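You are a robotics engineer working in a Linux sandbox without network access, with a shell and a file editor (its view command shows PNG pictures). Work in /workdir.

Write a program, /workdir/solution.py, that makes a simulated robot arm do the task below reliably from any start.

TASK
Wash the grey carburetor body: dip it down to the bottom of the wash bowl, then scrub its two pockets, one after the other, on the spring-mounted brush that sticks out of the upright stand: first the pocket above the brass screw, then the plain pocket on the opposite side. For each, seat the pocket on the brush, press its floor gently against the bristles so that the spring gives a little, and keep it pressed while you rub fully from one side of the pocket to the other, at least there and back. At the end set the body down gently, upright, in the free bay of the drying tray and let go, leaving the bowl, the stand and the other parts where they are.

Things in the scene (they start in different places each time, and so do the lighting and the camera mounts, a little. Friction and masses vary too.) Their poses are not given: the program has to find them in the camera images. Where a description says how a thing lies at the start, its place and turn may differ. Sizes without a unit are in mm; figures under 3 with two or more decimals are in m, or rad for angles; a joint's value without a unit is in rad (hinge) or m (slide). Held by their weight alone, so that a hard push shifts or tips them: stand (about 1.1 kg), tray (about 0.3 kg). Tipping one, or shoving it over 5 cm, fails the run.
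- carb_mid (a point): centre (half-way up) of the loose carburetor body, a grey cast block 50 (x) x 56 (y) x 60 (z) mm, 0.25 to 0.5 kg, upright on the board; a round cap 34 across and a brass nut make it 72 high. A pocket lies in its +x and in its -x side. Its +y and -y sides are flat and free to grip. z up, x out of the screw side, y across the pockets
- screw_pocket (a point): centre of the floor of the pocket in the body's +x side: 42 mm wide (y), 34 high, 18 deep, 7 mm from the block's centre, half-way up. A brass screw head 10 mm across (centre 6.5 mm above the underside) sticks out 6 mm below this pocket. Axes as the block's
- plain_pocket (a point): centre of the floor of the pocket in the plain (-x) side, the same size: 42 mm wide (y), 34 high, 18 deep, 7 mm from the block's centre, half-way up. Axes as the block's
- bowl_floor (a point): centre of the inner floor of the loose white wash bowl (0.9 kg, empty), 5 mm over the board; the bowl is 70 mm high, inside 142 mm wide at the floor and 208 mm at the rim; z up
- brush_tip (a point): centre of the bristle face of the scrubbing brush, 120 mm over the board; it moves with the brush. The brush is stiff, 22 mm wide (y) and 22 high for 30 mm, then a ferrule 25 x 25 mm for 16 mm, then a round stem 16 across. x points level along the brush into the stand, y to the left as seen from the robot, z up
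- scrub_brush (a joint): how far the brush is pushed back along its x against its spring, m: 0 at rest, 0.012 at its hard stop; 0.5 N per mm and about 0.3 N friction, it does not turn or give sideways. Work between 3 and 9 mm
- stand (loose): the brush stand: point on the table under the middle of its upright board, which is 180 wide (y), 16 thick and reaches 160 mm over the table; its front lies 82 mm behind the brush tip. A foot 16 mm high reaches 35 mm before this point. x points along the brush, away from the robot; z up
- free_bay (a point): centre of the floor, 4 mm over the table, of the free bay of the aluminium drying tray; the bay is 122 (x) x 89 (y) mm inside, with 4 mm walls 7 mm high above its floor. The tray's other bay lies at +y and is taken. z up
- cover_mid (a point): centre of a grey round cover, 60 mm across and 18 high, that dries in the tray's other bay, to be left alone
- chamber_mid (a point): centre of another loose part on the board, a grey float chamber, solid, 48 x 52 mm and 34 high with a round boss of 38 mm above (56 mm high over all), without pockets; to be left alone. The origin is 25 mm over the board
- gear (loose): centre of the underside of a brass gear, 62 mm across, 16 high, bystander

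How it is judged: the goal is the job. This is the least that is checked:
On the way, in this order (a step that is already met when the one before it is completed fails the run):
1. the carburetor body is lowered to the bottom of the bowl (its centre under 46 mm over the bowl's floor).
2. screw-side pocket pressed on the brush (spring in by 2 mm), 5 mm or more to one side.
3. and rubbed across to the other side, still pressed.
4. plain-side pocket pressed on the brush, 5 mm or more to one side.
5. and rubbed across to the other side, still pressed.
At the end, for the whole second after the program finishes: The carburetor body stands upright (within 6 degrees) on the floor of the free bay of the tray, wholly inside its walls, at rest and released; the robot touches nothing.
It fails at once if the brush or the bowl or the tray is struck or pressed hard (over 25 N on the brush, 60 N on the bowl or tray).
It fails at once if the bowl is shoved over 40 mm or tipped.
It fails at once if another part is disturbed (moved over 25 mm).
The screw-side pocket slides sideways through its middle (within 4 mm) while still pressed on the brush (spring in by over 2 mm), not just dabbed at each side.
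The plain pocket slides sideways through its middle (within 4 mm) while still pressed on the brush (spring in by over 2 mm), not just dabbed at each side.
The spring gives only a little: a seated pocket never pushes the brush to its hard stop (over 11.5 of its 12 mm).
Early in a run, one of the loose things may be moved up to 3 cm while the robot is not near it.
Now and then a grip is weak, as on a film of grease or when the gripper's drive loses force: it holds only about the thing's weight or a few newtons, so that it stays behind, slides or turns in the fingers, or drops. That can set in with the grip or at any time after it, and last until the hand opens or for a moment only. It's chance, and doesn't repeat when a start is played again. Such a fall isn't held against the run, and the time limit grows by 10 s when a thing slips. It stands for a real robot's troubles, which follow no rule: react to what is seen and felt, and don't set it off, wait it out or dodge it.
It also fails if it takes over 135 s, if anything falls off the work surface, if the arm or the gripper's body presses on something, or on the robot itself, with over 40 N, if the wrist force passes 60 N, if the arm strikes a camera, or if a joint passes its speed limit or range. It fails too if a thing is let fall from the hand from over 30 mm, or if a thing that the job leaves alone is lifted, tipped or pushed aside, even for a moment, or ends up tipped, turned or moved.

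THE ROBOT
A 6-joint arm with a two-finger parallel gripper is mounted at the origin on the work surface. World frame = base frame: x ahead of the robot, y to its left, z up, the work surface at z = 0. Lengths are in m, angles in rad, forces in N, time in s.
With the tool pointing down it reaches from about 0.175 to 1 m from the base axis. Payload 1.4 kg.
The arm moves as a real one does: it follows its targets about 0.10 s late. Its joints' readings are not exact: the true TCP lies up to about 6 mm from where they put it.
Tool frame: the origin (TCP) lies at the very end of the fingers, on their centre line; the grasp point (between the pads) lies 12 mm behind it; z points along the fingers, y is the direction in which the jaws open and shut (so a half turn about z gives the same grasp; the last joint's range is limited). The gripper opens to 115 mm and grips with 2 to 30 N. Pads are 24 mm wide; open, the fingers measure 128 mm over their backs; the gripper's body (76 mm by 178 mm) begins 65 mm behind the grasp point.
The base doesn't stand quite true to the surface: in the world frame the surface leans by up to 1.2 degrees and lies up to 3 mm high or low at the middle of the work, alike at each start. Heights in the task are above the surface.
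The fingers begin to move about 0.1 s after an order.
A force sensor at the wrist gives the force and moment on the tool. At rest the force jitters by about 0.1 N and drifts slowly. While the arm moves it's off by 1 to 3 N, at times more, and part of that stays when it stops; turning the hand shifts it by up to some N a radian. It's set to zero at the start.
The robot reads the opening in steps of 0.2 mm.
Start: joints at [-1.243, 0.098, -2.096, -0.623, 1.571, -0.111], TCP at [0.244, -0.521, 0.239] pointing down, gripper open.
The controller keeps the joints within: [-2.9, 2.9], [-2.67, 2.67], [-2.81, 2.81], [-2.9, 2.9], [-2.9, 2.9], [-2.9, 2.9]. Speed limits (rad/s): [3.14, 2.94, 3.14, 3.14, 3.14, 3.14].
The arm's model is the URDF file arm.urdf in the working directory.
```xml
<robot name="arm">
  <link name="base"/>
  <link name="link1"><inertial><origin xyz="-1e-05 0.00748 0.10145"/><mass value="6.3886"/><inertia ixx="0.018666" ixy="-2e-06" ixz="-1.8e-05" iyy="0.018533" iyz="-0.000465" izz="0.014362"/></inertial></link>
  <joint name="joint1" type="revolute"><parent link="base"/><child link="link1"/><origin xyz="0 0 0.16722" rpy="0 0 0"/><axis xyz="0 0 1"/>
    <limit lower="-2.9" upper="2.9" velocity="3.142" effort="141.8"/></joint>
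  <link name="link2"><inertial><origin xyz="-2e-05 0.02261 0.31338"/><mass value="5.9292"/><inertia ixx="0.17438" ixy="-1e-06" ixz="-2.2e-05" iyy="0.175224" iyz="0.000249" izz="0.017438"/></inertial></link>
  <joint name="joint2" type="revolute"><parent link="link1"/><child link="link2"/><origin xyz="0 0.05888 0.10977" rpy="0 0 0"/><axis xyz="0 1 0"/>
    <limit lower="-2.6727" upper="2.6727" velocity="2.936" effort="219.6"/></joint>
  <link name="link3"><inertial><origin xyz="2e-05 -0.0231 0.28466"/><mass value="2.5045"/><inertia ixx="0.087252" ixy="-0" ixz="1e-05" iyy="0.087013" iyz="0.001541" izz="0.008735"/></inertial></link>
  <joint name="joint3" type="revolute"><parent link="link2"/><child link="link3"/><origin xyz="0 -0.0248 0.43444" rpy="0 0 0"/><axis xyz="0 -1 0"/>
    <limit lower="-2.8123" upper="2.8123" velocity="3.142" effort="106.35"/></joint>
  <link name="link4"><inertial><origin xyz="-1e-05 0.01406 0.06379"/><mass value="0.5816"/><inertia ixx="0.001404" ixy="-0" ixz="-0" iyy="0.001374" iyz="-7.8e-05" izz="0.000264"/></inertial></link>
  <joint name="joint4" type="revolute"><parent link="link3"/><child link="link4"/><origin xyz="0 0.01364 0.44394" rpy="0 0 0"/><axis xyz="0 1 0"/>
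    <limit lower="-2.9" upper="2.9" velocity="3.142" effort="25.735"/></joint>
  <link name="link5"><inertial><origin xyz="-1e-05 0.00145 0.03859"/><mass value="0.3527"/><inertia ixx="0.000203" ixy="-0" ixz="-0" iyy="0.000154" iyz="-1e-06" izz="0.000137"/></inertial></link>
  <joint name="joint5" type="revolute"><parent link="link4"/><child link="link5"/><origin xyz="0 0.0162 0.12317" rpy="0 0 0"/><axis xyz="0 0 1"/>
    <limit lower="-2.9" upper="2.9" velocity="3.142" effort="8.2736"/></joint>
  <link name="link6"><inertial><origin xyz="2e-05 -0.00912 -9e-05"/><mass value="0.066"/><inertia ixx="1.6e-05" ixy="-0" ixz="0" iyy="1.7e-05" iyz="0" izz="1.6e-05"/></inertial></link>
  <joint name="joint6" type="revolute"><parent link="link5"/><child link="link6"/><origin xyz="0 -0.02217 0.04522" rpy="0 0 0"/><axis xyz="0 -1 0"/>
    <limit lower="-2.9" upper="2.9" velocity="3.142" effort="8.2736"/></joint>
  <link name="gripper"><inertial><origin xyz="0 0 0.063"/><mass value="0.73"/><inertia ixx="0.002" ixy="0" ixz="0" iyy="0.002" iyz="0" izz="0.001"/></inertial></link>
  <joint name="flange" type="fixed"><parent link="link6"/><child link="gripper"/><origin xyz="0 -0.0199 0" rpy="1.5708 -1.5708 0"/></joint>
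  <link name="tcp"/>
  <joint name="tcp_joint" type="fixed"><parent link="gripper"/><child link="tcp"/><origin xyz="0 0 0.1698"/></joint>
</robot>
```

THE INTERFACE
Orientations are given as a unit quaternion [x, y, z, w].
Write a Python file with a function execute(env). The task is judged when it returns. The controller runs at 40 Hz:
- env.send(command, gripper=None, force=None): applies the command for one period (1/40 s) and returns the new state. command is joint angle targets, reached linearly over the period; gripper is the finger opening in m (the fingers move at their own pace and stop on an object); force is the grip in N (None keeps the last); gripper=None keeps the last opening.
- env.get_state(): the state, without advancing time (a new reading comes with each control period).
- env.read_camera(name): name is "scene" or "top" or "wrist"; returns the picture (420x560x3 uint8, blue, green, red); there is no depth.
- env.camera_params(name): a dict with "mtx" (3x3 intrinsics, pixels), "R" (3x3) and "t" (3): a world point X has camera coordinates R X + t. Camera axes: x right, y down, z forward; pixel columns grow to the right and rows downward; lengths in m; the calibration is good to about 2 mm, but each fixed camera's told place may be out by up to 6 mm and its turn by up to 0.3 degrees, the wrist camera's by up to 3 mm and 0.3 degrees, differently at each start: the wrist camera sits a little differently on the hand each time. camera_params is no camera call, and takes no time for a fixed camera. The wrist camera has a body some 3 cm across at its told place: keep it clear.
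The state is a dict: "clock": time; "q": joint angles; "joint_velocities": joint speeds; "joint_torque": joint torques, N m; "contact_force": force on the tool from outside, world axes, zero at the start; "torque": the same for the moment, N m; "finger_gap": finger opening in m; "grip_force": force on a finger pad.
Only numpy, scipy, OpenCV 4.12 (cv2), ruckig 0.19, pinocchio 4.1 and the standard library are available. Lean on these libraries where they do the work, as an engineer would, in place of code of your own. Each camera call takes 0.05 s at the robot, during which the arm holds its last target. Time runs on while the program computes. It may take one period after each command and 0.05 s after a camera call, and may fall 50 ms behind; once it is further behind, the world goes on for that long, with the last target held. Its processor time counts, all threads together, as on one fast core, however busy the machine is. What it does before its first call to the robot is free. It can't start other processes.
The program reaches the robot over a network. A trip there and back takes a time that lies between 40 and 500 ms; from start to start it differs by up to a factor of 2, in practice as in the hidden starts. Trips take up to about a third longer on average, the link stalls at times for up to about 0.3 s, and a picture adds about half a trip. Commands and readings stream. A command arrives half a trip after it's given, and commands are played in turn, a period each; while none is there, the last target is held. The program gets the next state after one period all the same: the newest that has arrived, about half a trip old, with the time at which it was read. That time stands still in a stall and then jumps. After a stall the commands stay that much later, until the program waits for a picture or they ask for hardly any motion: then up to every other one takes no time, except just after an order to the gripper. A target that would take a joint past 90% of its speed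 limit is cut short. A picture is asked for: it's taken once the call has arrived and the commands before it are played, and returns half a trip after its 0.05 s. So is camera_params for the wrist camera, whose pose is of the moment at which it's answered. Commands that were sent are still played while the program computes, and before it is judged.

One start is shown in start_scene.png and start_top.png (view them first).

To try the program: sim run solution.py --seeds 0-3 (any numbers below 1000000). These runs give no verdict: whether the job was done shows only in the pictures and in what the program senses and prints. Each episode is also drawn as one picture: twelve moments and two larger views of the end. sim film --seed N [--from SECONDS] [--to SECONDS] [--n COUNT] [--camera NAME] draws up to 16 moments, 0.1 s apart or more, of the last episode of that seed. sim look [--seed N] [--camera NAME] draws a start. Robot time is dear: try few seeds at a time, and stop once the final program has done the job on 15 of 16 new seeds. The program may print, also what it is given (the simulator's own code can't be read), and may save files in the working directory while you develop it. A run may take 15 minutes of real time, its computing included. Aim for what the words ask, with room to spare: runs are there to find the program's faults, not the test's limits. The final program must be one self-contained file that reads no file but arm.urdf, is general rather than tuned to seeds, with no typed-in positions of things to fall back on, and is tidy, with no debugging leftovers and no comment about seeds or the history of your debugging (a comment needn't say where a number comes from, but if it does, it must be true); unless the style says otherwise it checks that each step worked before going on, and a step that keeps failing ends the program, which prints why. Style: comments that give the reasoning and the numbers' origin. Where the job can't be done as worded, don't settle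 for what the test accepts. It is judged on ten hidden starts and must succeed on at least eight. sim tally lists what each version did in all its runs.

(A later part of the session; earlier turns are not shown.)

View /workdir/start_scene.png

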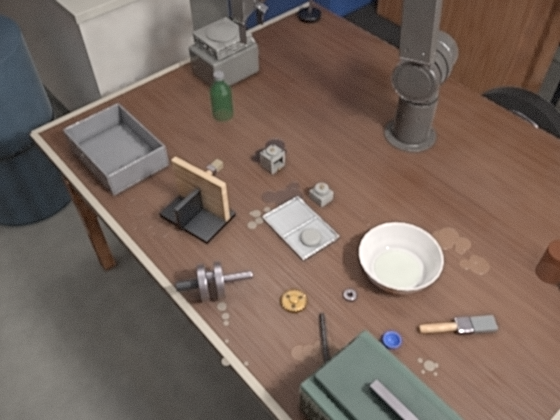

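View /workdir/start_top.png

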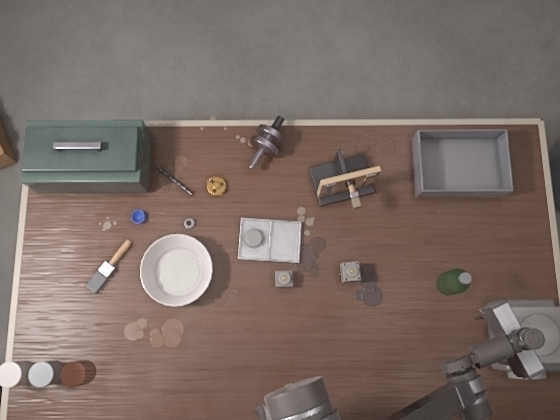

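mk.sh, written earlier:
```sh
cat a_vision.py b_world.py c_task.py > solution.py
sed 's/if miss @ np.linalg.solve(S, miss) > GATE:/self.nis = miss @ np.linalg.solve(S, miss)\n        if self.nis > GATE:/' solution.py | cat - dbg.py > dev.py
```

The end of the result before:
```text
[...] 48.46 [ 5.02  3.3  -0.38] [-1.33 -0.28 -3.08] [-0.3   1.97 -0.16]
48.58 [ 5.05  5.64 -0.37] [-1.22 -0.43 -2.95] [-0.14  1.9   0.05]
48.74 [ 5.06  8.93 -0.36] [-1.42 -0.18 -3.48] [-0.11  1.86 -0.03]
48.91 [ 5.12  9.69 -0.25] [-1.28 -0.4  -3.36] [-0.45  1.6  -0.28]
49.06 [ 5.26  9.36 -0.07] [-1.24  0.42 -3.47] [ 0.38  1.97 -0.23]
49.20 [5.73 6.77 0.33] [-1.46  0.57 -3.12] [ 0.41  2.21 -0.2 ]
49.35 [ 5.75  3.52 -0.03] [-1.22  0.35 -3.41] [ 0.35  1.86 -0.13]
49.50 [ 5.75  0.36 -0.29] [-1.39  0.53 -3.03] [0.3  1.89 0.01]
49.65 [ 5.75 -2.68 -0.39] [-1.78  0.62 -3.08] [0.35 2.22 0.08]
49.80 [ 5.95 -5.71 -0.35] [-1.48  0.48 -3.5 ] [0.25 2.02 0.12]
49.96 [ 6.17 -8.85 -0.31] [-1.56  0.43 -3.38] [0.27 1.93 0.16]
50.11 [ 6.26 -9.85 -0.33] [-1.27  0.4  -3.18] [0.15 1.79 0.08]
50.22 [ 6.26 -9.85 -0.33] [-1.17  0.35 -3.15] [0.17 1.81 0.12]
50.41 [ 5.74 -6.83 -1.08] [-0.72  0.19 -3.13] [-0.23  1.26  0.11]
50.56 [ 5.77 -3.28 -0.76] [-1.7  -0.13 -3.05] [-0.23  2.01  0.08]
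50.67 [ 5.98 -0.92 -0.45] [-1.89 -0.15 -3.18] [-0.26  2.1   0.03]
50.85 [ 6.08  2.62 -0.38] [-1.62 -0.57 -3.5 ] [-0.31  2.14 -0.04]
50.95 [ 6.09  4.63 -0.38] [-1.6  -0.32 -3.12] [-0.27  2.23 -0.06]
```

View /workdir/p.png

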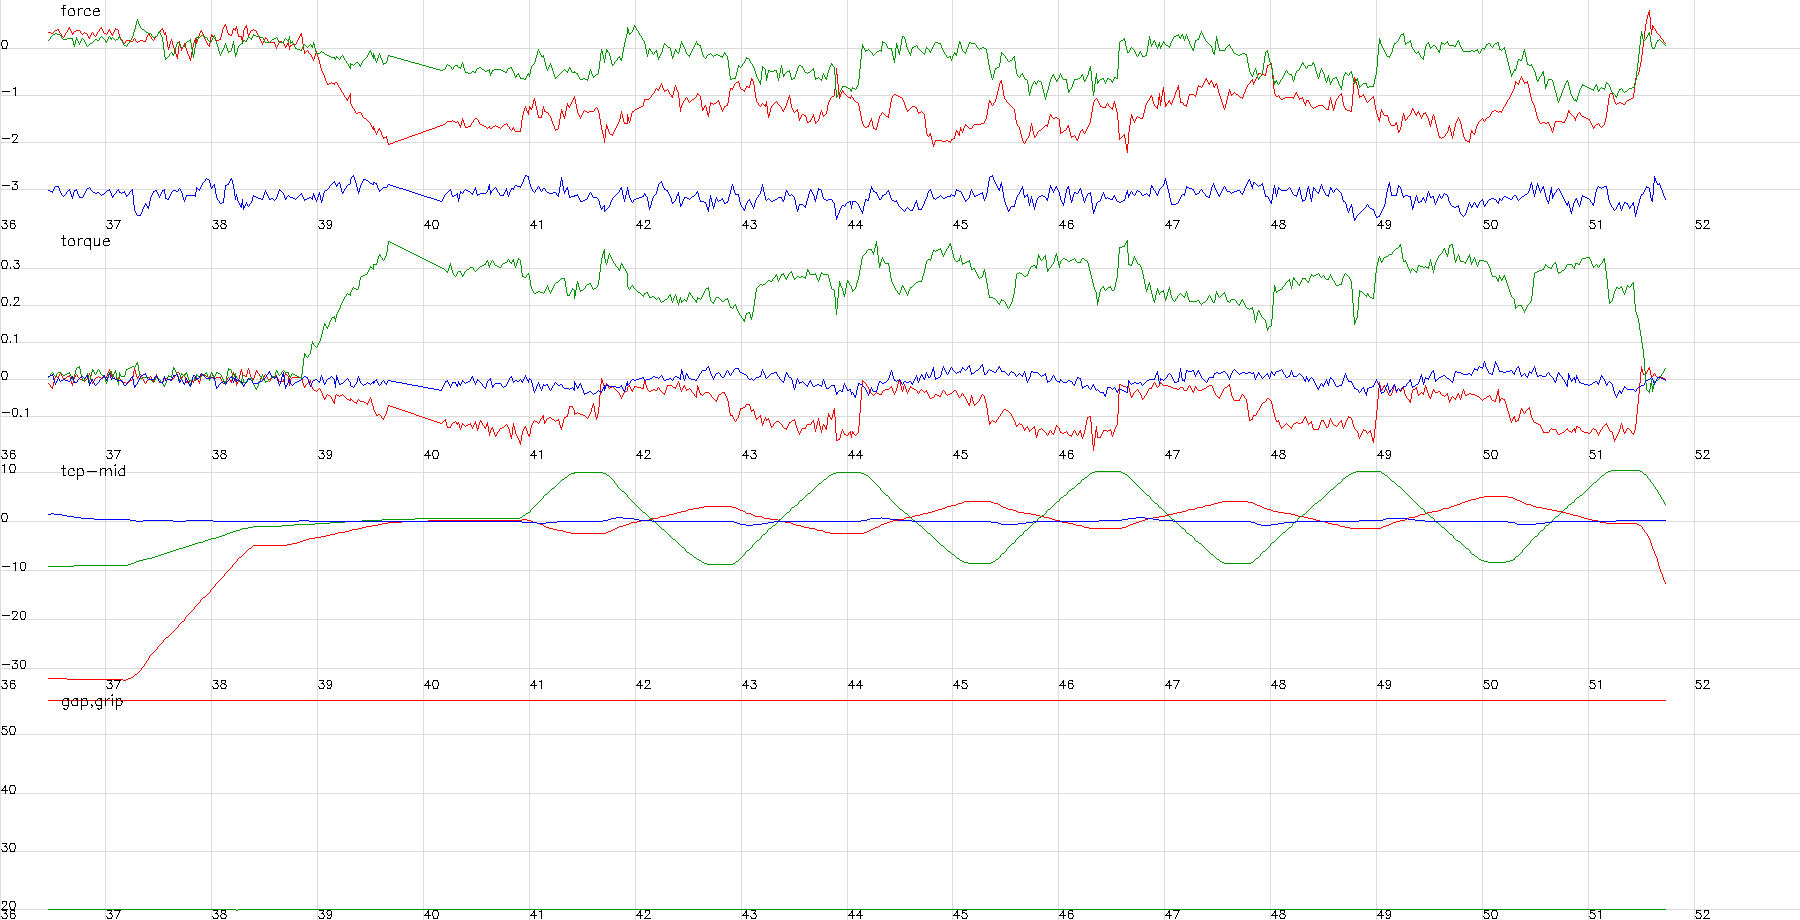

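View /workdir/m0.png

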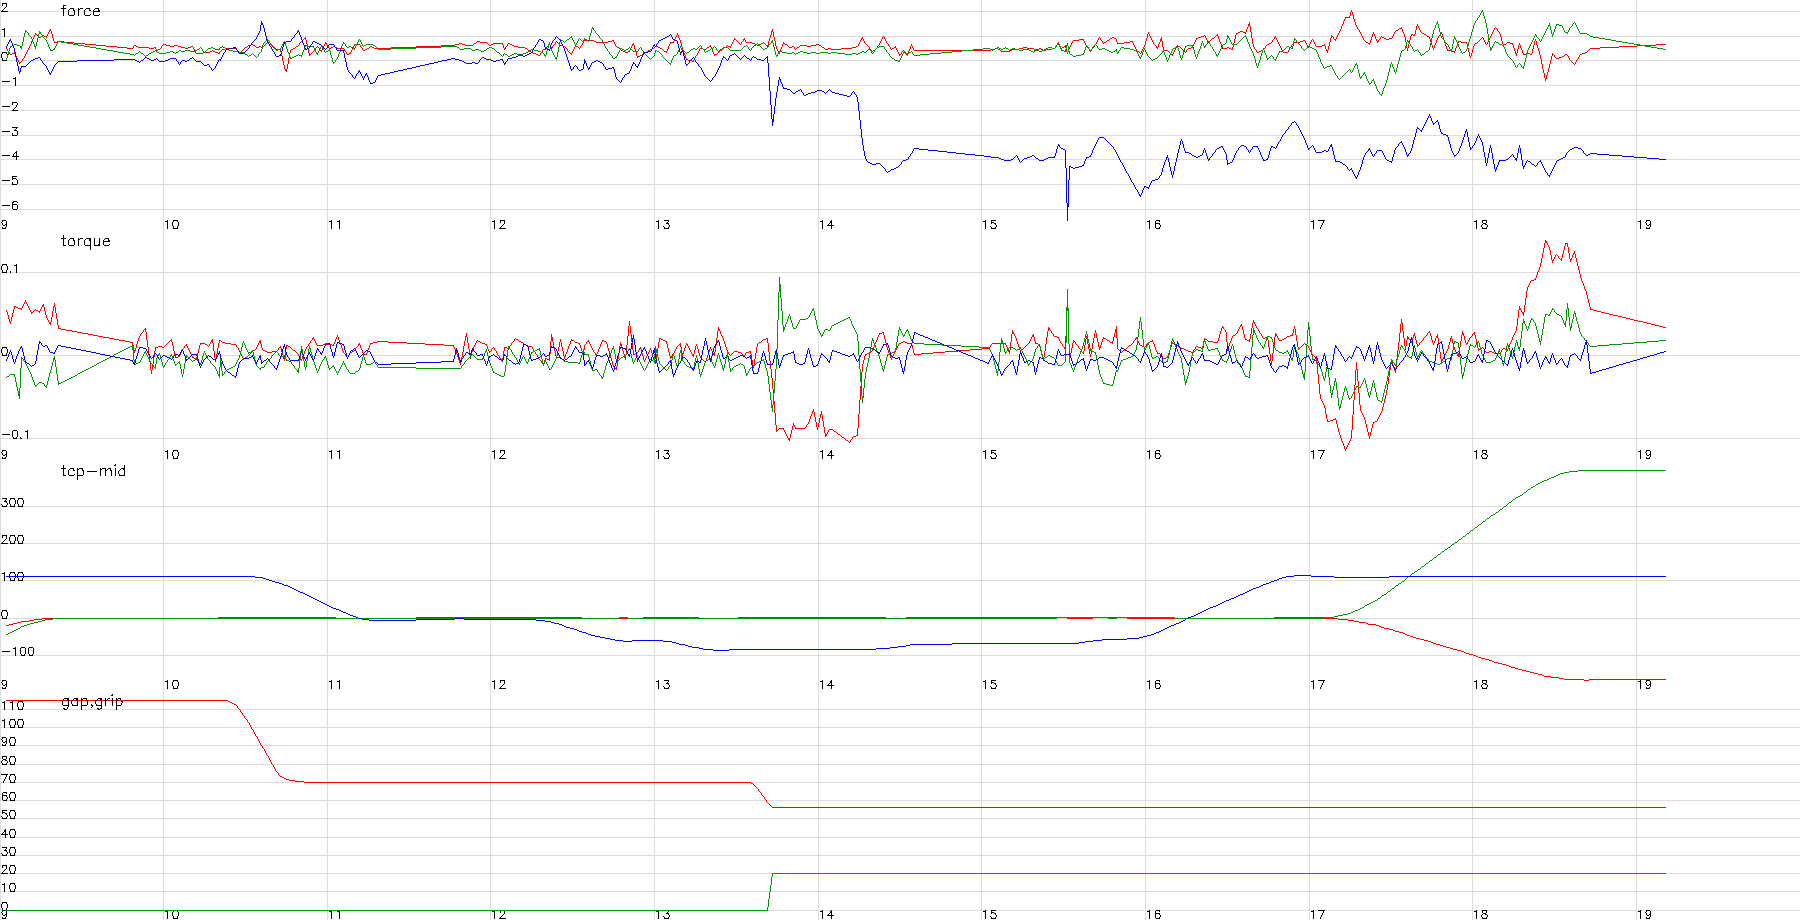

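```bash
cd /workdir && cat mk.sh && cat c_task.py
```

```bash
cd /workdir && cat b_world.py; cat dbg.py
```

```text
cat a_vision.py b_world.py c_task.py > solution.py
sed 's/if miss @ np.linalg.solve(S, miss) > GATE:/self.nis = miss @ np.linalg.solve(S, miss)\n        if self.nis > GATE:/' solution.py | cat - dbg.py > dev.py


# ---------------------------------------------------------------- the arm

PERIOD = 1 / 40
JOINT_RANGE = np.array([2.9, 2.67, 2.81, 2.9, 2.9, 2.9]) - 0.025
JOINT_SPEED = np.array([1.2, 1.2, 1.4, 1.4, 1.4, 2.2])      # at most 70 % of the limits
GRIP_FORCE = 20             # N; holds 0.5 kg several times over
BUMP = 10                   # N; well above the few N by which the sensor is off in motion
SENSOR_TO_GRASP = 0.159     # the flange is 170 mm behind the TCP, the block's centre 11 mm


class Arm:
    def __init__(self, env, world):
        self.env, self.world = env, world
        self.state = env.get_state()
        self.q = np.array(self.state["q"])          # the last command
        self.home = self.q.copy()
        self.held_gap = None                        # the opening while the body is in the fingers
        self.trust_grip = False                     # off once the body is on its way to be let go

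    @property
    def target(self):
        return self.world.tcp(self.q)

    @property
    def felt_pose(self):
        """Where the TCP was at the newest reading; the commands run a round trip ahead of it."""
        return self.world.tcp(np.array(self.state["q"]))

    @property
    def force(self):
        return np.array(self.state["contact_force"])

    @property
    def side_force(self):
        """The level force at the grasp point of a hand that points down. It is taken from the
        moment, which keeps its zero better than the force reading when the arm moves."""
        return np.cross(Z, self.state["torque"]) / SENSOR_TO_GRASP

    def step(self, **gripper):
        self.state = self.env.send(self.q, **gripper)
        if self.held_gap is not None and self.state["finger_gap"] < self.held_gap - 3 * MM:
            self.held_gap = None
            raise Slipped("the body has left the fingers")
        if self.trust_grip and self.held_gap is not None and self.state["grip_force"] < 0.7 * GRIP_FORCE:
            self.trust_grip = False
            raise Slipped(f"the grip has weakened to {self.state['grip_force']:.0f} N")

    def wait(self, seconds):
        for _ in range(round(seconds / PERIOD)):
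            self.step()

    def settle(self):
        """Hold until the arm is at rest and the readings have caught up with the commands."""
        self.wait(0.25)                             # the arm follows 0.1 s late
        self.env.camera_params("wrist")             # answered once all commands are played
        self.step()

    def mean_side_force(self):
        forces = []
        for _ in range(8):
            self.step()
            forces.append(self.side_force)
        return np.mean(forces, axis=0)

    def joints_for(self, T):
        """Joints for a TCP pose with the elbow and wrist as at the start; None if out of range."""
        q = self.home.copy()
        q[0] = np.arctan2(T[1, 3], T[0, 3])
        q[5] = q[0] - np.arctan2(T[0, 1], -T[1, 1])         # heading of a hand that points down
        q = self.world.solve(T, q)
        if q is None:
            return None
        q = (q + np.pi) % (2 * np.pi) - np.pi
        return q if np.all(np.abs(q) < JOINT_RANGE) and q[4] > 0.3 else None

    def move(self, T, speed=0.35, stop=None):
        """Move the TCP straight to T. The hand turns as the joints would, so the last joint keeps
        within its range. Returns False if `stop`, asked every period, ended the move."""
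        q0, q1, p0 = self.q, self.joints_for(T), self.target[:3, 3]
        if q1 is None:
            raise Failed("a pose is out of reach")
        length = max(np.linalg.norm(T[:3, 3] - p0), 1e-4)
        turn = max(np.max(np.abs(q1 - q0) / JOINT_SPEED), 1e-4)
        limits, profile = InputParameter(1), Trajectory(1)
        limits.current_position, limits.target_position = [0.0], [1.0]
        limits.max_velocity = [min(speed / length, 1 / turn)]
        limits.max_acceleration = [min(0.9 / length, 3 / turn)]     # under a tenth of gravity
        limits.max_jerk = [7 * limits.max_acceleration[0]]
        Ruckig(1).calculate(limits, profile)
        for t in np.arange(PERIOD, profile.duration + PERIOD, PERIOD):
            s = profile.at_time(min(t, profile.duration))[0][0]
            q = q0 + s * (q1 - q0)
            on_line = self.world.tcp(q)
            on_line[:3, 3] = p0 + s * (T[:3, 3] - p0)
            q = self.world.solve(on_line, q)
            if q is None:
                raise Failed("a path is out of reach")
            self.q = q
            self.step()
            if stop and stop():
                return False
        return True

    def guarded(self, T, speed):
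        """Move to T unless something is met; if so, go back to where that was felt."""
        rest = self.force
        if self.move(T, speed, lambda: np.linalg.norm(self.force - rest) > BUMP):
            return True
        self.move(self.felt_pose, 0.1)
        return False

    def open(self, gap):
        self.held_gap = None
        self.step(gripper=gap, force=GRIP_FORCE)
        for _ in range(120):
            if abs(self.state["finger_gap"] - gap) < 2 * MM:
                return
            self.step()
        raise Failed("the fingers do not open")

    def close(self, width):
        """Shut the fingers until they stand still; returns the opening. They are sent only 1 cm
        past the width, so that they do not clamp the brush or the nut should the body slip out."""
        gaps = [self.state["finger_gap"]]
        self.step(gripper=width - 0.010, force=GRIP_FORCE)
        for _ in range(120):
            clock = self.state["clock"]
            self.step()
            if self.state["clock"] > clock:         # a stalled link repeats its last reading
                gaps.append(self.state["finger_gap"])
            if len(gaps) > 8 and gaps[-1] < gaps[0] - 3 * MM and np.ptp(gaps[-7:]) < 0.3 * MM:
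                break
        return gaps[-1]


# ---------------------------------------------------------------- the job

SHAPES = {"body": BODY, "chamber": CHAMBER, "stand": STAND, "tray": TRAY, "bowl": BOWL}
OBSTACLES = ("stand", "chamber", "bowl")            # the tray's walls are lower than the fingertips go
TRAVEL = 0.215              # TCP height at which the held body passes 36 mm over the stand
SPARE = 0.007               # between each open finger and the body, which is sighted to a mm or two
CLEAR = 0.010               # wanted between the hand and any thing
PALM_SKIN, BODY_SKIN = palm_shape().skin(0.015), BODY.skin(0.015)
GOOD_FIT = 0.55             # right fits have a support of about 0.7 or more, misplaced ones mostly under 0.4
SURE_FIT = 0.7              # for a search in which many poses get their chance
SUPPORT = attrgetter("support")
BOWL_FLOOR, TRAY_FLOOR = 0.005, 0.004
CENTRE = pose(0.030 * Z)                            # of the body's block
POCKET_FLOOR = pose((0.007, 0, 0.030))              # of the pocket in the body's +x side
BRUSH_TIP = pose((-0.090, 0, 0.120))                # in the stand's frame
SPRING = 0.5 / MM
# The spring's working range is 3 to 9 mm, but on a slippery table the stand starts to slide at
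# little over 2 N, which is 4 mm: so the press keeps to the low end.
PRESS = 4 * MM
# The 22 mm brush has 10 mm to each wall of the pocket. The stroke takes all of that but the
# error of the sighting, since a push on a wall turns the stand.
STROKE = 9.6 * MM


def level(T, height=0.0):
    return pose((T[0, 3], T[1, 3], height), heading(T) * Z)


def above(T, height=TRAVEL):
    return raised(T, max(0, height - T[2, 3]))


def width(held):
    """Of the body between the jaws."""
    return 0.056 if abs(held[1, 1]) > 0.5 else 0.050


def opening(held):
    return width(held) + 2 * SPARE


def standing(place, held):
    """The body's pose for setting it down. The table lets the hand lean 68 degrees with the camera
    on top and 45 with it underneath. A body that asks for more is left on an edge, tilted by 23
    degrees at most; it rocks upright from up to 38."""
    excess = max(0, np.arccos(-held[2, 2].clip(-1, 1)) - (68 if held[0, 2] > 0 else 45) * DEG)
    towards_hand = inv(held)[:3, 2] * (-1, -1, 0)
    T = pose(rotvec=excess * np.cross(towards_hand, Z) / (np.linalg.norm(towards_hand) + 1e-9))
    return place @ raised(T, -apply(T, BODY_SKIN)[:, 2].min())


def about_centre(poses):
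    """Poses of the body from poses of its block's centre."""
    return [T @ inv(CENTRE) for T in poses]


def grip_pose(quarter_turns, lean, depth=0.011):
    """The TCP in the body's frame, `depth` past the block's centre: at 11 mm the grasp point is
    at the centre, where weight and brush have no lever. The jaws lie across y for even turns,
    and the hand leans about their axis."""
    return (CENTRE @ pose(rotvec=quarter_turns * np.pi / 2 * Z) @ DOWN @ pose(rotvec=lean * Y)
            @ pose(depth * Z))


def refine(picture, shape, T):
    """Fit a thing that is near T. The grain of the stand's board runs along its edges and can
    trap a fit, so that one starts from several headings."""
    starts = turned(T, (0, -1.5, 1.5, -3, 3)) if shape is STAND else [T]
    return max((picture.fit(shape, start, spread((8, 8, 4), (1, 1, 4))) for start in starts), key=SUPPORT)


def search_and_fit(picture, shape, T):
    """Fit an upright thing that may be off T by a 3 cm shove and the top camera's error."""
    shifts = grid(0.044, 0.044, 0.004)
    if shape in (BODY, CHAMBER):                    # any heading, and nearly square
        T = picture.search(shape, turned(T, range(0, 90, 10)), shifts, blur=2)[0]
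        T = picture.search(shape, turned(T, range(0, 180, 4)), grid(0.004, 0.004, 0.002))[0]
        return max((refine(picture, shape, start) for start in turned(T, (0, 90))), key=SUPPORT)
    headings = [0] if shape is BOWL else range(-21, 22, 3)
    return refine(picture, shape, picture.search(shape, turned(T, headings), shifts, blur=2)[0])


def fallen_fit(picture, near, reach, chamber):
    """The best fit of the body within reach of a point, on whichever side it lies. The chamber's
    place is left out."""
    sides = (CENTRE, pose(0.025 * Z, np.pi / 2 * Y), pose(0.028 * Z, np.pi / 2 * X))
    poses = [T for side in sides for T in turned(pose(near * (1, 1, 0)) @ side, range(0, 360, 15))]
    shifts, fits = grid(reach, reach, 0.003 + reach / 60), []
    shifts = shifts[np.hypot(*(near + shifts - chamber)[:, :2].T) > 0.03]
    for rough in picture.search(BODY, about_centre(poses), shifts, blur=2, count=6):
        # The outline is much the same on every side, so fit them all.
        edge = np.argmin(np.abs(rough[2, :3]))
        place = pose((rough @ CENTRE)[:3, 3] * (1, 1, 0), np.arctan2(rough[1, edge], rough[0, edge]) * Z)
        for side, quarter in product(sides, range(0, 360, 90)):
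            starts = about_centre(turned(place @ side, quarter + np.array([-6, 0, 6])))
            start = picture.search(BODY, starts, grid(0.016, 0.016, 0.002))[0]
            fits.append(picture.fit(BODY, start, spread(6, 4)))
        if max(fits, key=SUPPORT).support > SURE_FIT:
            break
    return max(fits, key=SUPPORT)


def cap_contrast(picture, T):
    """For a body lying at T: how much the place of its cap differs in colour from the ground seen
    to either side. Bare ground gives under 20, a cap mostly over 30; a hidden end counts as 24."""
    up = T[2, :3] * (1, 1, 0)
    across = np.cross(up, Z)
    cap, left, right = (np.array([(65 * Z + 15 * up + (offset + d) * across) * MM for d in (-2, 0, 2)])
                        for offset in (0, 23, -23))
    if not picture.in_sight(BODY, T, np.vstack([cap + 3 * MM * up, left, right])).all():
        return 24
    cap, left, right = (picture.channels_at(apply(T, patch)).mean(0) for patch in (cap, left, right))
    return min(np.linalg.norm(cap - left), np.linalg.norm(cap - right))


class Washer:
    def __init__(self, env):
        self.env = env
        self.world = World(pin.buildModelFromUrdf(URDF))
        self.arm = Arm(env, self.world)
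        self.K = self.top = None                    # the wrist camera's matrix, the top picture
        self.q_seen = None                          # the joints at the last wrist picture
        self.seen = set()                           # things that the wrist camera has fixed
        self.way_out = []                           # poses that lead back up, the next one last
        self.refuge = None                          # a floor under the hand, to put the body on
        self.brass = []                             # see read_screw

    def say(self, text):
        print(f"{self.arm.state['clock']:6.1f} s  {text}")

    # ------------------------------------------------------------ looking

    def told_camera(self, name):
        told = self.env.camera_params(name)
        T = np.eye(4)
        T[:3, :3], T[:3, 3] = told["R"], told["t"]
        return np.array(told["mtx"]), inv(T)

    def look(self):
        """A wrist picture with the arm at rest."""
        self.arm.wait(0.3)
        image = self.env.read_camera("wrist")
        self.arm.step()
        self.q_seen = np.array(self.arm.state["q"])
        tcp = self.world.tcp(self.q_seen)
        screens = {"fingers": (tcp, fingers_shape(self.arm.state["finger_gap"])),
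                   STAND: (self.world["stand"], STAND)}
        if self.arm.held_gap is not None:
            screens[BODY] = (tcp @ self.world["held"], BODY)
        # Depending on the camera's seat, the gripper's body hides the rows from about 375 down.
        return Picture(image, self.K, self.world.camera(self.q_seen), screens, last_row=370)

    def look_down_on(self, point, wished_heading=None, height=TRAVEL):
        """Put the camera over a point, the hand's heading as wished or as it is, and look."""
        if wished_heading is None:
            wished_heading = np.arctan2(self.arm.target[0, 1], -self.arm.target[1, 1])
        for change in (0, 10, -10, 30, -30, 60, -60):
            T = (pose((point[0], point[1], height), (wished_heading + change * DEG) * Z) @ DOWN
                 @ pose(-self.world["mount"][0, 3] * X))
            if self.arm.joints_for(T) is not None:
                self.travel(T)
                return self.look()
        raise Failed("no viewpoint is within reach")

    def floor_height(self, point):
        if np.linalg.norm((point - self.world["bowl"][:3, 3])[:2]) < 0.08:
            return BOWL_FLOOR
        on_tray = TRAY.distance(apply(inv(self.world["tray"]), point[None] * (1, 1, 0))) < MM
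        return TRAY_FLOOR if on_tray else 0.0

    def adopt(self, name, picture, fit):
        """Start a thing's pose afresh from a fit."""
        height = self.floor_height(fit.pose[:3, 3]) if name == "body" else 0.0
        if name == "body" and (fit.pose[2, 2] < np.cos(5 * DEG) or fit.pose[2, 3] > height + 0.008):
< truncated lines 314-459 >
...f.room(wrist), wrist[:, 2].min()) - 0.05)

    def plan(self, choices):
        """Of the (TCP pose, body in the tool frame) choices, the first that has a clear way in, or
        else the one with most room. The way is from straight above or, under the brush, from the
        side along the jaws. Returns the path and the body in the tool frame."""
        best_room, best = 0.001, None
        for T, held in choices:
            for side in (0, 0.07, -0.07):
                via = pose(side * np.cross(T[:3, 1], Z) + 0.025 * Z) @ T
                path = [above(via), via, T]
                room = self.clearance(path, held)
                if room >= CLEAR:
                    return path, held
                if room > best_room:
                    best_room, best = room, (path, held)
        if best is None:
            raise Failed("there is no room for the hand")
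        return best

    def least_turn_first(self, choices):
        joints = [self.arm.joints_for(T) for T, _ in choices]
        order = sorted((np.abs(q - self.arm.q)[3:].sum(), i) for i, q in enumerate(joints) if q is not None)
        return [choices[i] for _, i in order]

    # ------------------------------------------------------------ taking the body

    def grips(self):
        """Ways to grip the body as it lies, the working grip first. The others only serve to
        carry it to a free place, or to stand it up."""
        body = self.world["body"]
        leans = (0, 15, 30, 45) if body[2, 2] > 0.9 else (45, 50, 55, 60, 68, 80, 90)
        for depth, lean, turns in product((0.011, -0.002), leans, ((0, 2), (1, 3))):
            grips = [grip_pose(k, angle * DEG, depth) for k in turns for angle in {lean, -lean} if angle >= -68]
            yield from self.least_turn_first([(body @ G, inv(G)) for G in grips
                                              if abs((body @ G)[2, 1]) < 0.3 and (body @ G)[2, 2] < -0.6])

    def pick(self):
        """Grip the body and lift it a little. False if that has to be tried again."""
        neighbours = [name for name in OBSTACLES
                      if np.linalg.norm((self.world[name] - self.world["body"])[:2, 3]) < 0.25]
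        for name in neighbours:
            if name not in self.seen:
                self.find(name)
        self.travel(self.plan(self.grips())[0][0])

        # Things get moved early in a run, so look again and plan again, and take a last look at
        # the body when the fingertips are just over it.
        picture = self.look()
        upright = self.world["body"][2, 2] > 0.999
        for name in neighbours + (["body"] if upright else []):
            if picture.share_in_sight(SHAPES[name], self.world[name]) > 0.7:
                self.locate(picture, name)
        (high, via, T), held = self.plan(self.grips())
        self.travel(high)
        self.arm.step(gripper=opening(held), force=GRIP_FORCE)
        self.way_out = [high]
        if not (self.arm.guarded(raised(via, 0.055), 0.2) and self.track(self.look(), "body", SURE_FIT)):
            self.say("the body is not where it was")
            return False
        goal = self.world["body"] @ inv(held)
        via = goal @ inv(T) @ via
        if not self.arm.guarded(via, 0.12):
            self.say("the hand met something")
            return False
        self.way_out = [high, via]
        if not self.arm.guarded(goal, 0.08):
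            self.say("the hand met something")
            return False

        self.arm.wait(0.15)
        gap = self.arm.close(width(held))
        if abs(gap - width(held)) > 2.5 * MM:
            self.say(f"the fingers shut to {gap / MM:.1f} mm, not {width(held) / MM:.0f}")
            self.arm.open(opening(held))
            return False
        self.arm.held_gap, self.arm.trust_grip = gap, True
        self.refuge = self.world["body"] if self.world["body"][2, 2] > 0.99 else None
        # The shape is alike after a half turn: call +x the side that faces the camera.
        self.world.reset("held", held if held[0, 0] > -0.1 else held @ HALF_TURN, IN_FINGERS)
        self.arm.move(raised(goal, 0.015), 0.1)
        return True

    def take(self):
        """Get the body into the working grip, by way of a free place if need be."""
        for _ in range(5):
            if not self.pick():
                self.find_body(self.world["body"][:3, 3])
                continue
            working = np.allclose(self.world["held"], inv(grip_pose(0, 0)), atol=MM)
            picture = self.look()
            self.check_grip(picture, 6 * MM, 5 * DEG if working else 15 * DEG)
            if working:
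                self.brass = []
                self.read_screw(picture)
                return
            self.say("taking the body to where it can be gripped well")
            self.refuge = None
            self.park()
        raise Failed("the body cannot be gripped")

    # ------------------------------------------------------------ setting it down

    def touch_down(self, place):
        """From rest, lower the body until it is felt to stand at its place. The last part is so
        slow that the link's delay costs only a mm or two."""
        T = place @ inv(self.world["held"])
        hanging = self.arm.force[2]
        if self.arm.guarded(raised(T, 4 * MM), 0.06):
            self.arm.settle()
            # The body weighs at least 2.5 N.
            if self.arm.move(raised(T, -7 * MM), 0.003, lambda: self.arm.force[2] - hanging > 1.8):
                raise Slipped("the body was not felt to touch down")
            self.arm.move(self.arm.felt_pose, 0.05)

    def set_down(self, places):
        """Stand the body at the first group of places with room for the hand, and let go."""
        self.arm.trust_grip = False                 # putting it down is all that a weak grip calls for
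        held = self.world["held"]
        (high, via, T), _ = self.plan(choice for group in places for choice in self.least_turn_first(
            [(standing(place, held) @ inv(held), held) for place in group]))
        # Stay low where there is room, in case the body is slipping.
        here = self.arm.target
        low = above(via, here[2, 3])
        if turn_between(here, via) < 70 * DEG and self.clearance([here, low, via], held) >= CLEAR:
            self.way_out = []
            self.arm.move(low, 0.25)
        else:
            self.travel(high)
        self.way_out = [high]
        self.arm.guarded(via, 0.2)
        for _ in range(2):                          # if it has slipped, it is best put down here
            if self.measure_grip(self.look())[1] < 4 * DEG:
                break
            self.arm.guarded(raised(T @ held @ inv(self.world["held"]), 0.015), 0.1)
        self.way_out = [high, via]
        self.touch_down(T @ held)
        self.arm.open(opening(held))
        self.world.reset("body", T @ held, ON_TABLE)

    def free_places(self):
        """Places on bare table, in easy reach and well away from the things; the nearest first."""
        points = WORK_MIDDLE + grid(*WORK_HALF, 0.025)
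        points = points[np.abs(np.hypot(*points[:, :2].T) - 0.49) < 0.16]
        bare = np.mean([self.top.colour_at("wood", points + d) for d in grid(0.06, 0.06, 0.015)], axis=0)
        cost = np.hypot(*(points - self.arm.target[:3, 3])[:, :2].T) + (1 - bare)
        for point in points[np.argsort(cost)]:
            column = point + np.outer((0, 0.06, 0.12), Z)
            if all(SHAPES[name].distance(apply(inv(self.world[name]), column)) > 0.1
                   for name in OBSTACLES + ("tray",)):
                yield pose(point)

    def park(self):
        """Stand the body on the floor under the hand or on free table, to grip it anew."""
        places = [turned(place, range(0, 360, 15)) for place in islice(self.free_places(), 4)]
        if self.refuge is not None:
            places.insert(0, turned(self.refuge, (0, 180)))
        self.set_down(places)
        self.find_body(self.world["body"][:3, 3])

    def recover(self):
        """After a slip: end up with open fingers and the body found at rest."""
        self.arm.trust_grip = False
        where = self.arm.felt_pose[:3, 3]
        if self.arm.held_gap is not None:
            if self.refuge is None:                 # up in the air there is no time for a look
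                return self.park()
            self.measure_grip(self.look())
            body = self.arm.target @ self.world["held"]
            if body[2, 2] < np.cos(15 * DEG) or body[2, 3] > self.refuge[2, 3] + 0.004:
                return self.park()
        self.arm.open(opening(self.world["held"]))  # it has fallen, or it has stayed on its floor
        self.find_body(where)

    # ------------------------------------------------------------ the steps

    def dip(self):
        self.check_grip(self.find("bowl"))
        floor = pose(self.world["bowl"][:3, 3] + BOWL_FLOOR * Z)
        held = self.world["held"]
        choices = [(place @ inv(held), held) for place in turned(floor, range(0, 360, 15))]
        T, _ = self.least_turn_first(choices)[0]
        self.travel(above(T))
        self.way_out, self.refuge = [above(T)], T @ held
        self.arm.guarded(raised(T, 0.03), 0.2)
        picture = self.look()
        self.check_grip(picture)
        self.read_screw(picture)
        self.touch_down(self.refuge)
        depth = (self.arm.target @ self.world["held"])[2, 3] - BOWL_FLOOR
        if depth > 0.008:
            raise Slipped("the body was stopped short of the bowl's floor")
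        self.arm.wait(0.3)
        self.arm.move(raised(T, 0.015), 0.1)
        self.check_grip(self.look())
        self.say("dipped: the body was felt to touch the bowl's floor")

    def seat(self, toward_camera, skew, depth, sideways=0):
        """The TCP pose at which a pocket's floor has pushed the brush back by `depth`."""
        held = self.world["held"] if toward_camera else self.world["held"] @ HALF_TURN
        return (self.world["stand"] @ BRUSH_TIP @ pose(depth * X, skew * Z) @ pose(sideways * Y)
                @ inv(held @ POCKET_FLOOR))

    def scrub(self, screw_side):
        toward_camera = (np.mean(self.brass) > 0.1) == screw_side
        # The brush is sighted with the hand turned as it will be used, so that errors cancel.
        self.world.loosen("stand", spread((1.5, 1.5, 0), (0, 0, 0.5)))
        self.check_grip(self.find("stand", heading(self.seat(toward_camera, 0, 0))))
        # Should the last joint's range fall just short, the pocket has room for a slight skew.
        for skew in np.array([0, 2, -2, 4, -4, 6, -6]) * DEG:
            seat = partial(self.seat, toward_camera, skew)
            if all(self.arm.joints_for(seat(0.01, side * 0.012)) is not None for side in (1, -1)):
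                break
        ready = seat(-0.030)                        # the body's side is then 12 mm before the tip
        self.travel(above(ready))
        self.way_out = [above(ready)]
        if not self.arm.guarded(ready, 0.2):
            raise Slipped("the body met something before the brush")
        self.check_grip(self.look())
        try:
            # A skewed wall, 18 mm deep, meets the brush that much sooner.
            pressed = self.rub(seat, STROKE - 0.018 * abs(skew))
            self.check_grip(self.look())
        finally:
            self.arm.trust_grip, trusted = False, self.arm.trust_grip
            self.arm.move(ready, 0.06)              # off the brush first, whatever the grip does
            self.arm.trust_grip = trusted
        self.say(f"scrubbed the {'screw-side' if screw_side else 'plain'} pocket, the spring in by "
                 + ", ".join(f"{travel / MM:.1f}" for travel in pressed) + " mm")

    def rub(self, seat, stroke):
        """Seat the pocket and rub from wall to wall; returns the spring's travel in each stroke."""
        free, along = self.arm.mean_side_force(), self.world["stand"][:3, 0]

        def slide(depth, sideways, speed):
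            """Returns the spring's travel as felt on the way; its friction blurs that by 0.6 mm."""
            pushes, rest = [], self.arm.force

            def jammed():
                pushes.append((free - self.arm.side_force) @ along)
                return np.linalg.norm(self.arm.force - rest) > 6

            if not self.arm.move(seat(depth, sideways), speed, jammed):
                raise Slipped("the pocket jammed on the brush")
            self.arm.wait(0.15)                     # lets the arm reach the end before it turns back
            return np.median(pushes) / SPRING

        slide(-1.5 * MM, 0, 0.025)
        slide(PRESS, 0, 0.005)                      # slowly: the spring's damping would shove the stand
        self.arm.settle()
        felt = (free - self.arm.mean_side_force()) @ along / SPRING
        depth, side, pressed = PRESS, 1, []
        for count in range(9):
            if not 3.1 * MM < felt < 7 * MM:        # follow a stand that gives way, but no further
                depth += np.clip(3.6 * MM - felt, -3 * MM, 1.5 * MM)
            felt = slide(depth, side * stroke, 0.02)
            side = -side
            # The first move only goes from the middle to a wall. A felt 2.8 mm is over 2 mm for sure.
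            if count > 0:
                pressed = pressed + [felt] if 2.8 * MM < felt < 9 * MM else []
            if len(pressed) == 4:                   # there and back, twice
                slide(depth, 0, 0.02)
                return pressed
        raise Slipped("the pocket does not stay pressed on the brush")

    def rack(self):
        self.check_grip(self.find("tray"))
        floor = self.world["tray"] @ pose(TRAY_FLOOR * Z)
        # With the jaws along the bay's length the fingers have most room.
        self.set_down([turned(floor, angles) for angles in ((90, 270), (0, 180), (45, 135, 225, 315))])
        fit = self.look_down_on(floor[:3, 3]).fit(BODY, self.world["body"], spread(5, 4), (10, 6, 4, 3, 2, 2))
        # The bay's half sizes, less 3 mm.
        in_bay = np.abs(apply(inv(floor) @ fit.pose, BODY.points)[:, :2]) < (0.058, 0.0415)
        if fit.support < GOOD_FIT or fit.pose[2, 2] < np.cos(5 * DEG) or not in_bay.all():
            raise Slipped("the body does not stand well in the bay")
        self.say("the body stands in the free bay")

    def run(self):
        self.survey()
        for step in (self.dip, partial(self.scrub, True), partial(self.scrub, False), self.rack):
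            for attempt in range(4):
                try:
                    if attempt:
                        self.recover()
                    if self.arm.held_gap is None:
                        self.take()
                    step()
                    break
                except Slipped as trouble:
                    self.say(trouble)
            else:
                raise Failed("the same step has failed four times")


def execute(env):
    washer = Washer(env)
    try:
        washer.run()
    except Failed as failure:
        washer.say(f"giving up: {failure}")
```

```text


# ---------------------------------------------------------------- what is known of the cell

WORK_MIDDLE = np.array([0.55, 0.05, 0.0])           # middle and half size of the part of the table
WORK_HALF = (0.30, 0.55)                            # that is searched for the things
ON_TABLE = spread((15, 15, 0.5), (0.1, 0.1, 8))     # a thing newly found: anywhere near, but level
IN_FINGERS = spread((8, 0.3, 8), (0.4, 10, 0.4))    # the flat jaws leave it only three freedoms
VIEW_NOISE = spread(0.2, 0.1)                       # what the model leaves unexplained in any view
GATE = 25                                           # chi-square of six freedoms, passed 3 times in 10000


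class World:
    """Kalman filter over the arm's joint offsets, the wrist camera's seat, the lean of the table
    and the poses of the things. Every wrist picture refines them all together, so a thing seen
    from one hand pose is still hit from another. Poses are in the table's frame: like the
    base frame, but with z = 0 on the surface. The pose "held" is in the tool frame."""

    NAMES = ("joints", "mount", "lean", "body", "held", "chamber", "stand", "tray", "bowl")

    def __init__(self, model):
        self.model, self.data, self.frame = model, model.createData(), model.getFrameId("tcp")
        self.slot = {name: slice(6 * i, 6 * i + 6) for i, name in enumerate(self.NAMES)}
        self.x = np.zeros(6 * len(self.NAMES))
        self.P = np.zeros((len(self.x),) * 2)
        self.anchor = {}
        self.reset("joints", None, np.full(6, 0.003))       # 6 mm at the TCP, shared by the joints

    def calibrate(self, told_mount):
        """The spreads are about half the worst errors that the task states."""
        self.reset("mount", told_mount, spread(1.7, 0.2))
        self.reset("lean", pose(WORK_MIDDLE), spread((0, 0, 2), (0.7, 0.7, 0)))

    def reset(self, name, T, sigma):
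        slot = self.slot[name]
        self.anchor[name], self.x[slot] = T, 0
        self.P[slot], self.P[:, slot] = 0, 0
        self.P[slot, slot] = np.diag(sigma ** 2)

    def loosen(self, name, sigma):
        self.P[self.slot[name], self.slot[name]] += np.diag(sigma ** 2)

    def __getitem__(self, name):
        return nudged(self.anchor[name], self.x[self.slot[name]])

    def flange(self, q):
        """The TCP in the base frame as the bare joint readings put it."""
        pin.framesForwardKinematics(self.model, self.data, q)
        return self.data.oMf[self.frame].homogeneous.copy()

    def wrist_joints(self, q):
        """Where the last three joints are."""
        self.flange(q)
        return apply(self.base(), np.array([self.data.oMi[i].translation for i in (4, 5, 6)]))

    def base(self):
        return self["lean"] @ pose(-WORK_MIDDLE)

    def tcp(self, q):
        return self.base() @ self.flange(q + self.x[:6])

    def camera(self, q):
        return self.tcp(q) @ self["mount"]

    def solve(self, T, q):
        """Joint readings that put the TCP at T, by Newton steps from q; None if there are none."""
        goal, q = inv(self.base()) @ T, q + self.x[:6]
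        for _ in range(25):
            error = pin.log6(pin.SE3(inv(self.flange(q)) @ goal)).vector
            if np.abs(error).max() < 1e-6:
                return q - self.x[:6]
            J = pin.computeFrameJacobian(self.model, self.data, q, self.frame)
            step = np.linalg.solve(J.T @ J + 1e-6 * np.eye(6), J.T @ error)
            q = q + step / max(1, 2 * np.abs(step).max())
        return None

    def update(self, name, q, camera, fit):
        """Take in a fit made in a wrist picture at joints q, whose camera was put at `camera`.
        Refuses, and returns False, if its squared Mahalanobis distance is beyond the gate."""
        def residual():
            thing = self.tcp(q) @ self["held"] if name == "held" else self[name]
            return nudge_between(fit.measured, camera @ inv(self.camera(q)) @ thing)

        miss, H = residual(), np.zeros((6, len(self.x)))
        for block in ("joints", "mount", "lean", name):
            for i in range(len(self.x))[self.slot[block]]:
                self.x[i] += 1e-6
                H[:, i] = (residual() - miss) / 1e-6
                self.x[i] -= 1e-6
        S = H @ self.P @ H.T + fit.covariance + np.diag(VIEW_NOISE ** 2)
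        if miss @ np.linalg.solve(S, miss) > GATE:
            return False
        gain = self.P @ H.T @ inv(S)
        self.x -= gain @ miss
        self.P -= gain @ S @ gain.T
        return True

# ---- development harness
import pickle,time,os,traceback,hashlib
np.set_printoptions(precision=2,suppress=True,linewidth=170)
_P=[];_L=[];_S=[];_W=[]
_fit=Picture.fit
def fit(self,shape,T,sigma,*a):
    f=_fit(self,shape,T,sigma,*a);nm=[k for k,v in SHAPES.items() if v is shape][0]
    if hasattr(self,'rec'):self.rec['fits'].append((nm,f.pose,f.support,0,self.pixels(apply(inv(self.camera)@f.pose,shape.points[self.in_sight(shape,f.pose,shape.points)]))))
    return f
Picture.fit=fit
_look=Washer.look
def look(self):
    p=_look(self);p.rec=dict(im=p.image,K=p.K,cam=p.camera,q=self.q_seen,t=self.arm.state['clock'],fits=[],gap=self.arm.state['finger_gap'],ups=[],x=self.world.x.copy(),anchor=dict(self.world.anchor));_P.append(p.rec);return p
Washer.look=look
_up=World.update
def up(self,name,q,camera,f):
    a=self[name];r=_up(self,name,q,camera,f);_P[-1]['ups'].append((name,self.nis,r,self[name],nudge_between(a,self[name])));return r
World.update=up
_step=Arm.step
def step(self,**k):
    if self.state['clock']>130 and not _W[1:]:_W.append(1);dump()
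    _step(self,**k);_L.append(dict(self.state,cmd=self.q.copy(),tcp=self.world.tcp(np.array(self.state['q'])),tgt=self.target[:3,3]))
Arm.step=step
_say=Washer.say
def say(self,t):_say(self,t);_S.append((self.arm.state['clock'],str(t)))
Washer.say=say
def execute(env):
    w=Washer(env);tag=hashlib.md5(env.camera_params('top')['t'].tobytes()).hexdigest()[:4];print('TAG',tag);_W.append((w,tag))
    try:w.run()
    except Failed as e:w.say(f'giving up: {e}')
    except Exception:print(traceback.format_exc())
    print('x',w.world.x[:12]*1e3,w.world.x[14:17]*1e3)
    print('brass',np.array(w.brass));dump()
def dump():
    w,tag=_W[0];pickle.dump((_P,_L,_S,w.top.image),open(f'd/r_{tag}.pk','wb'))
```

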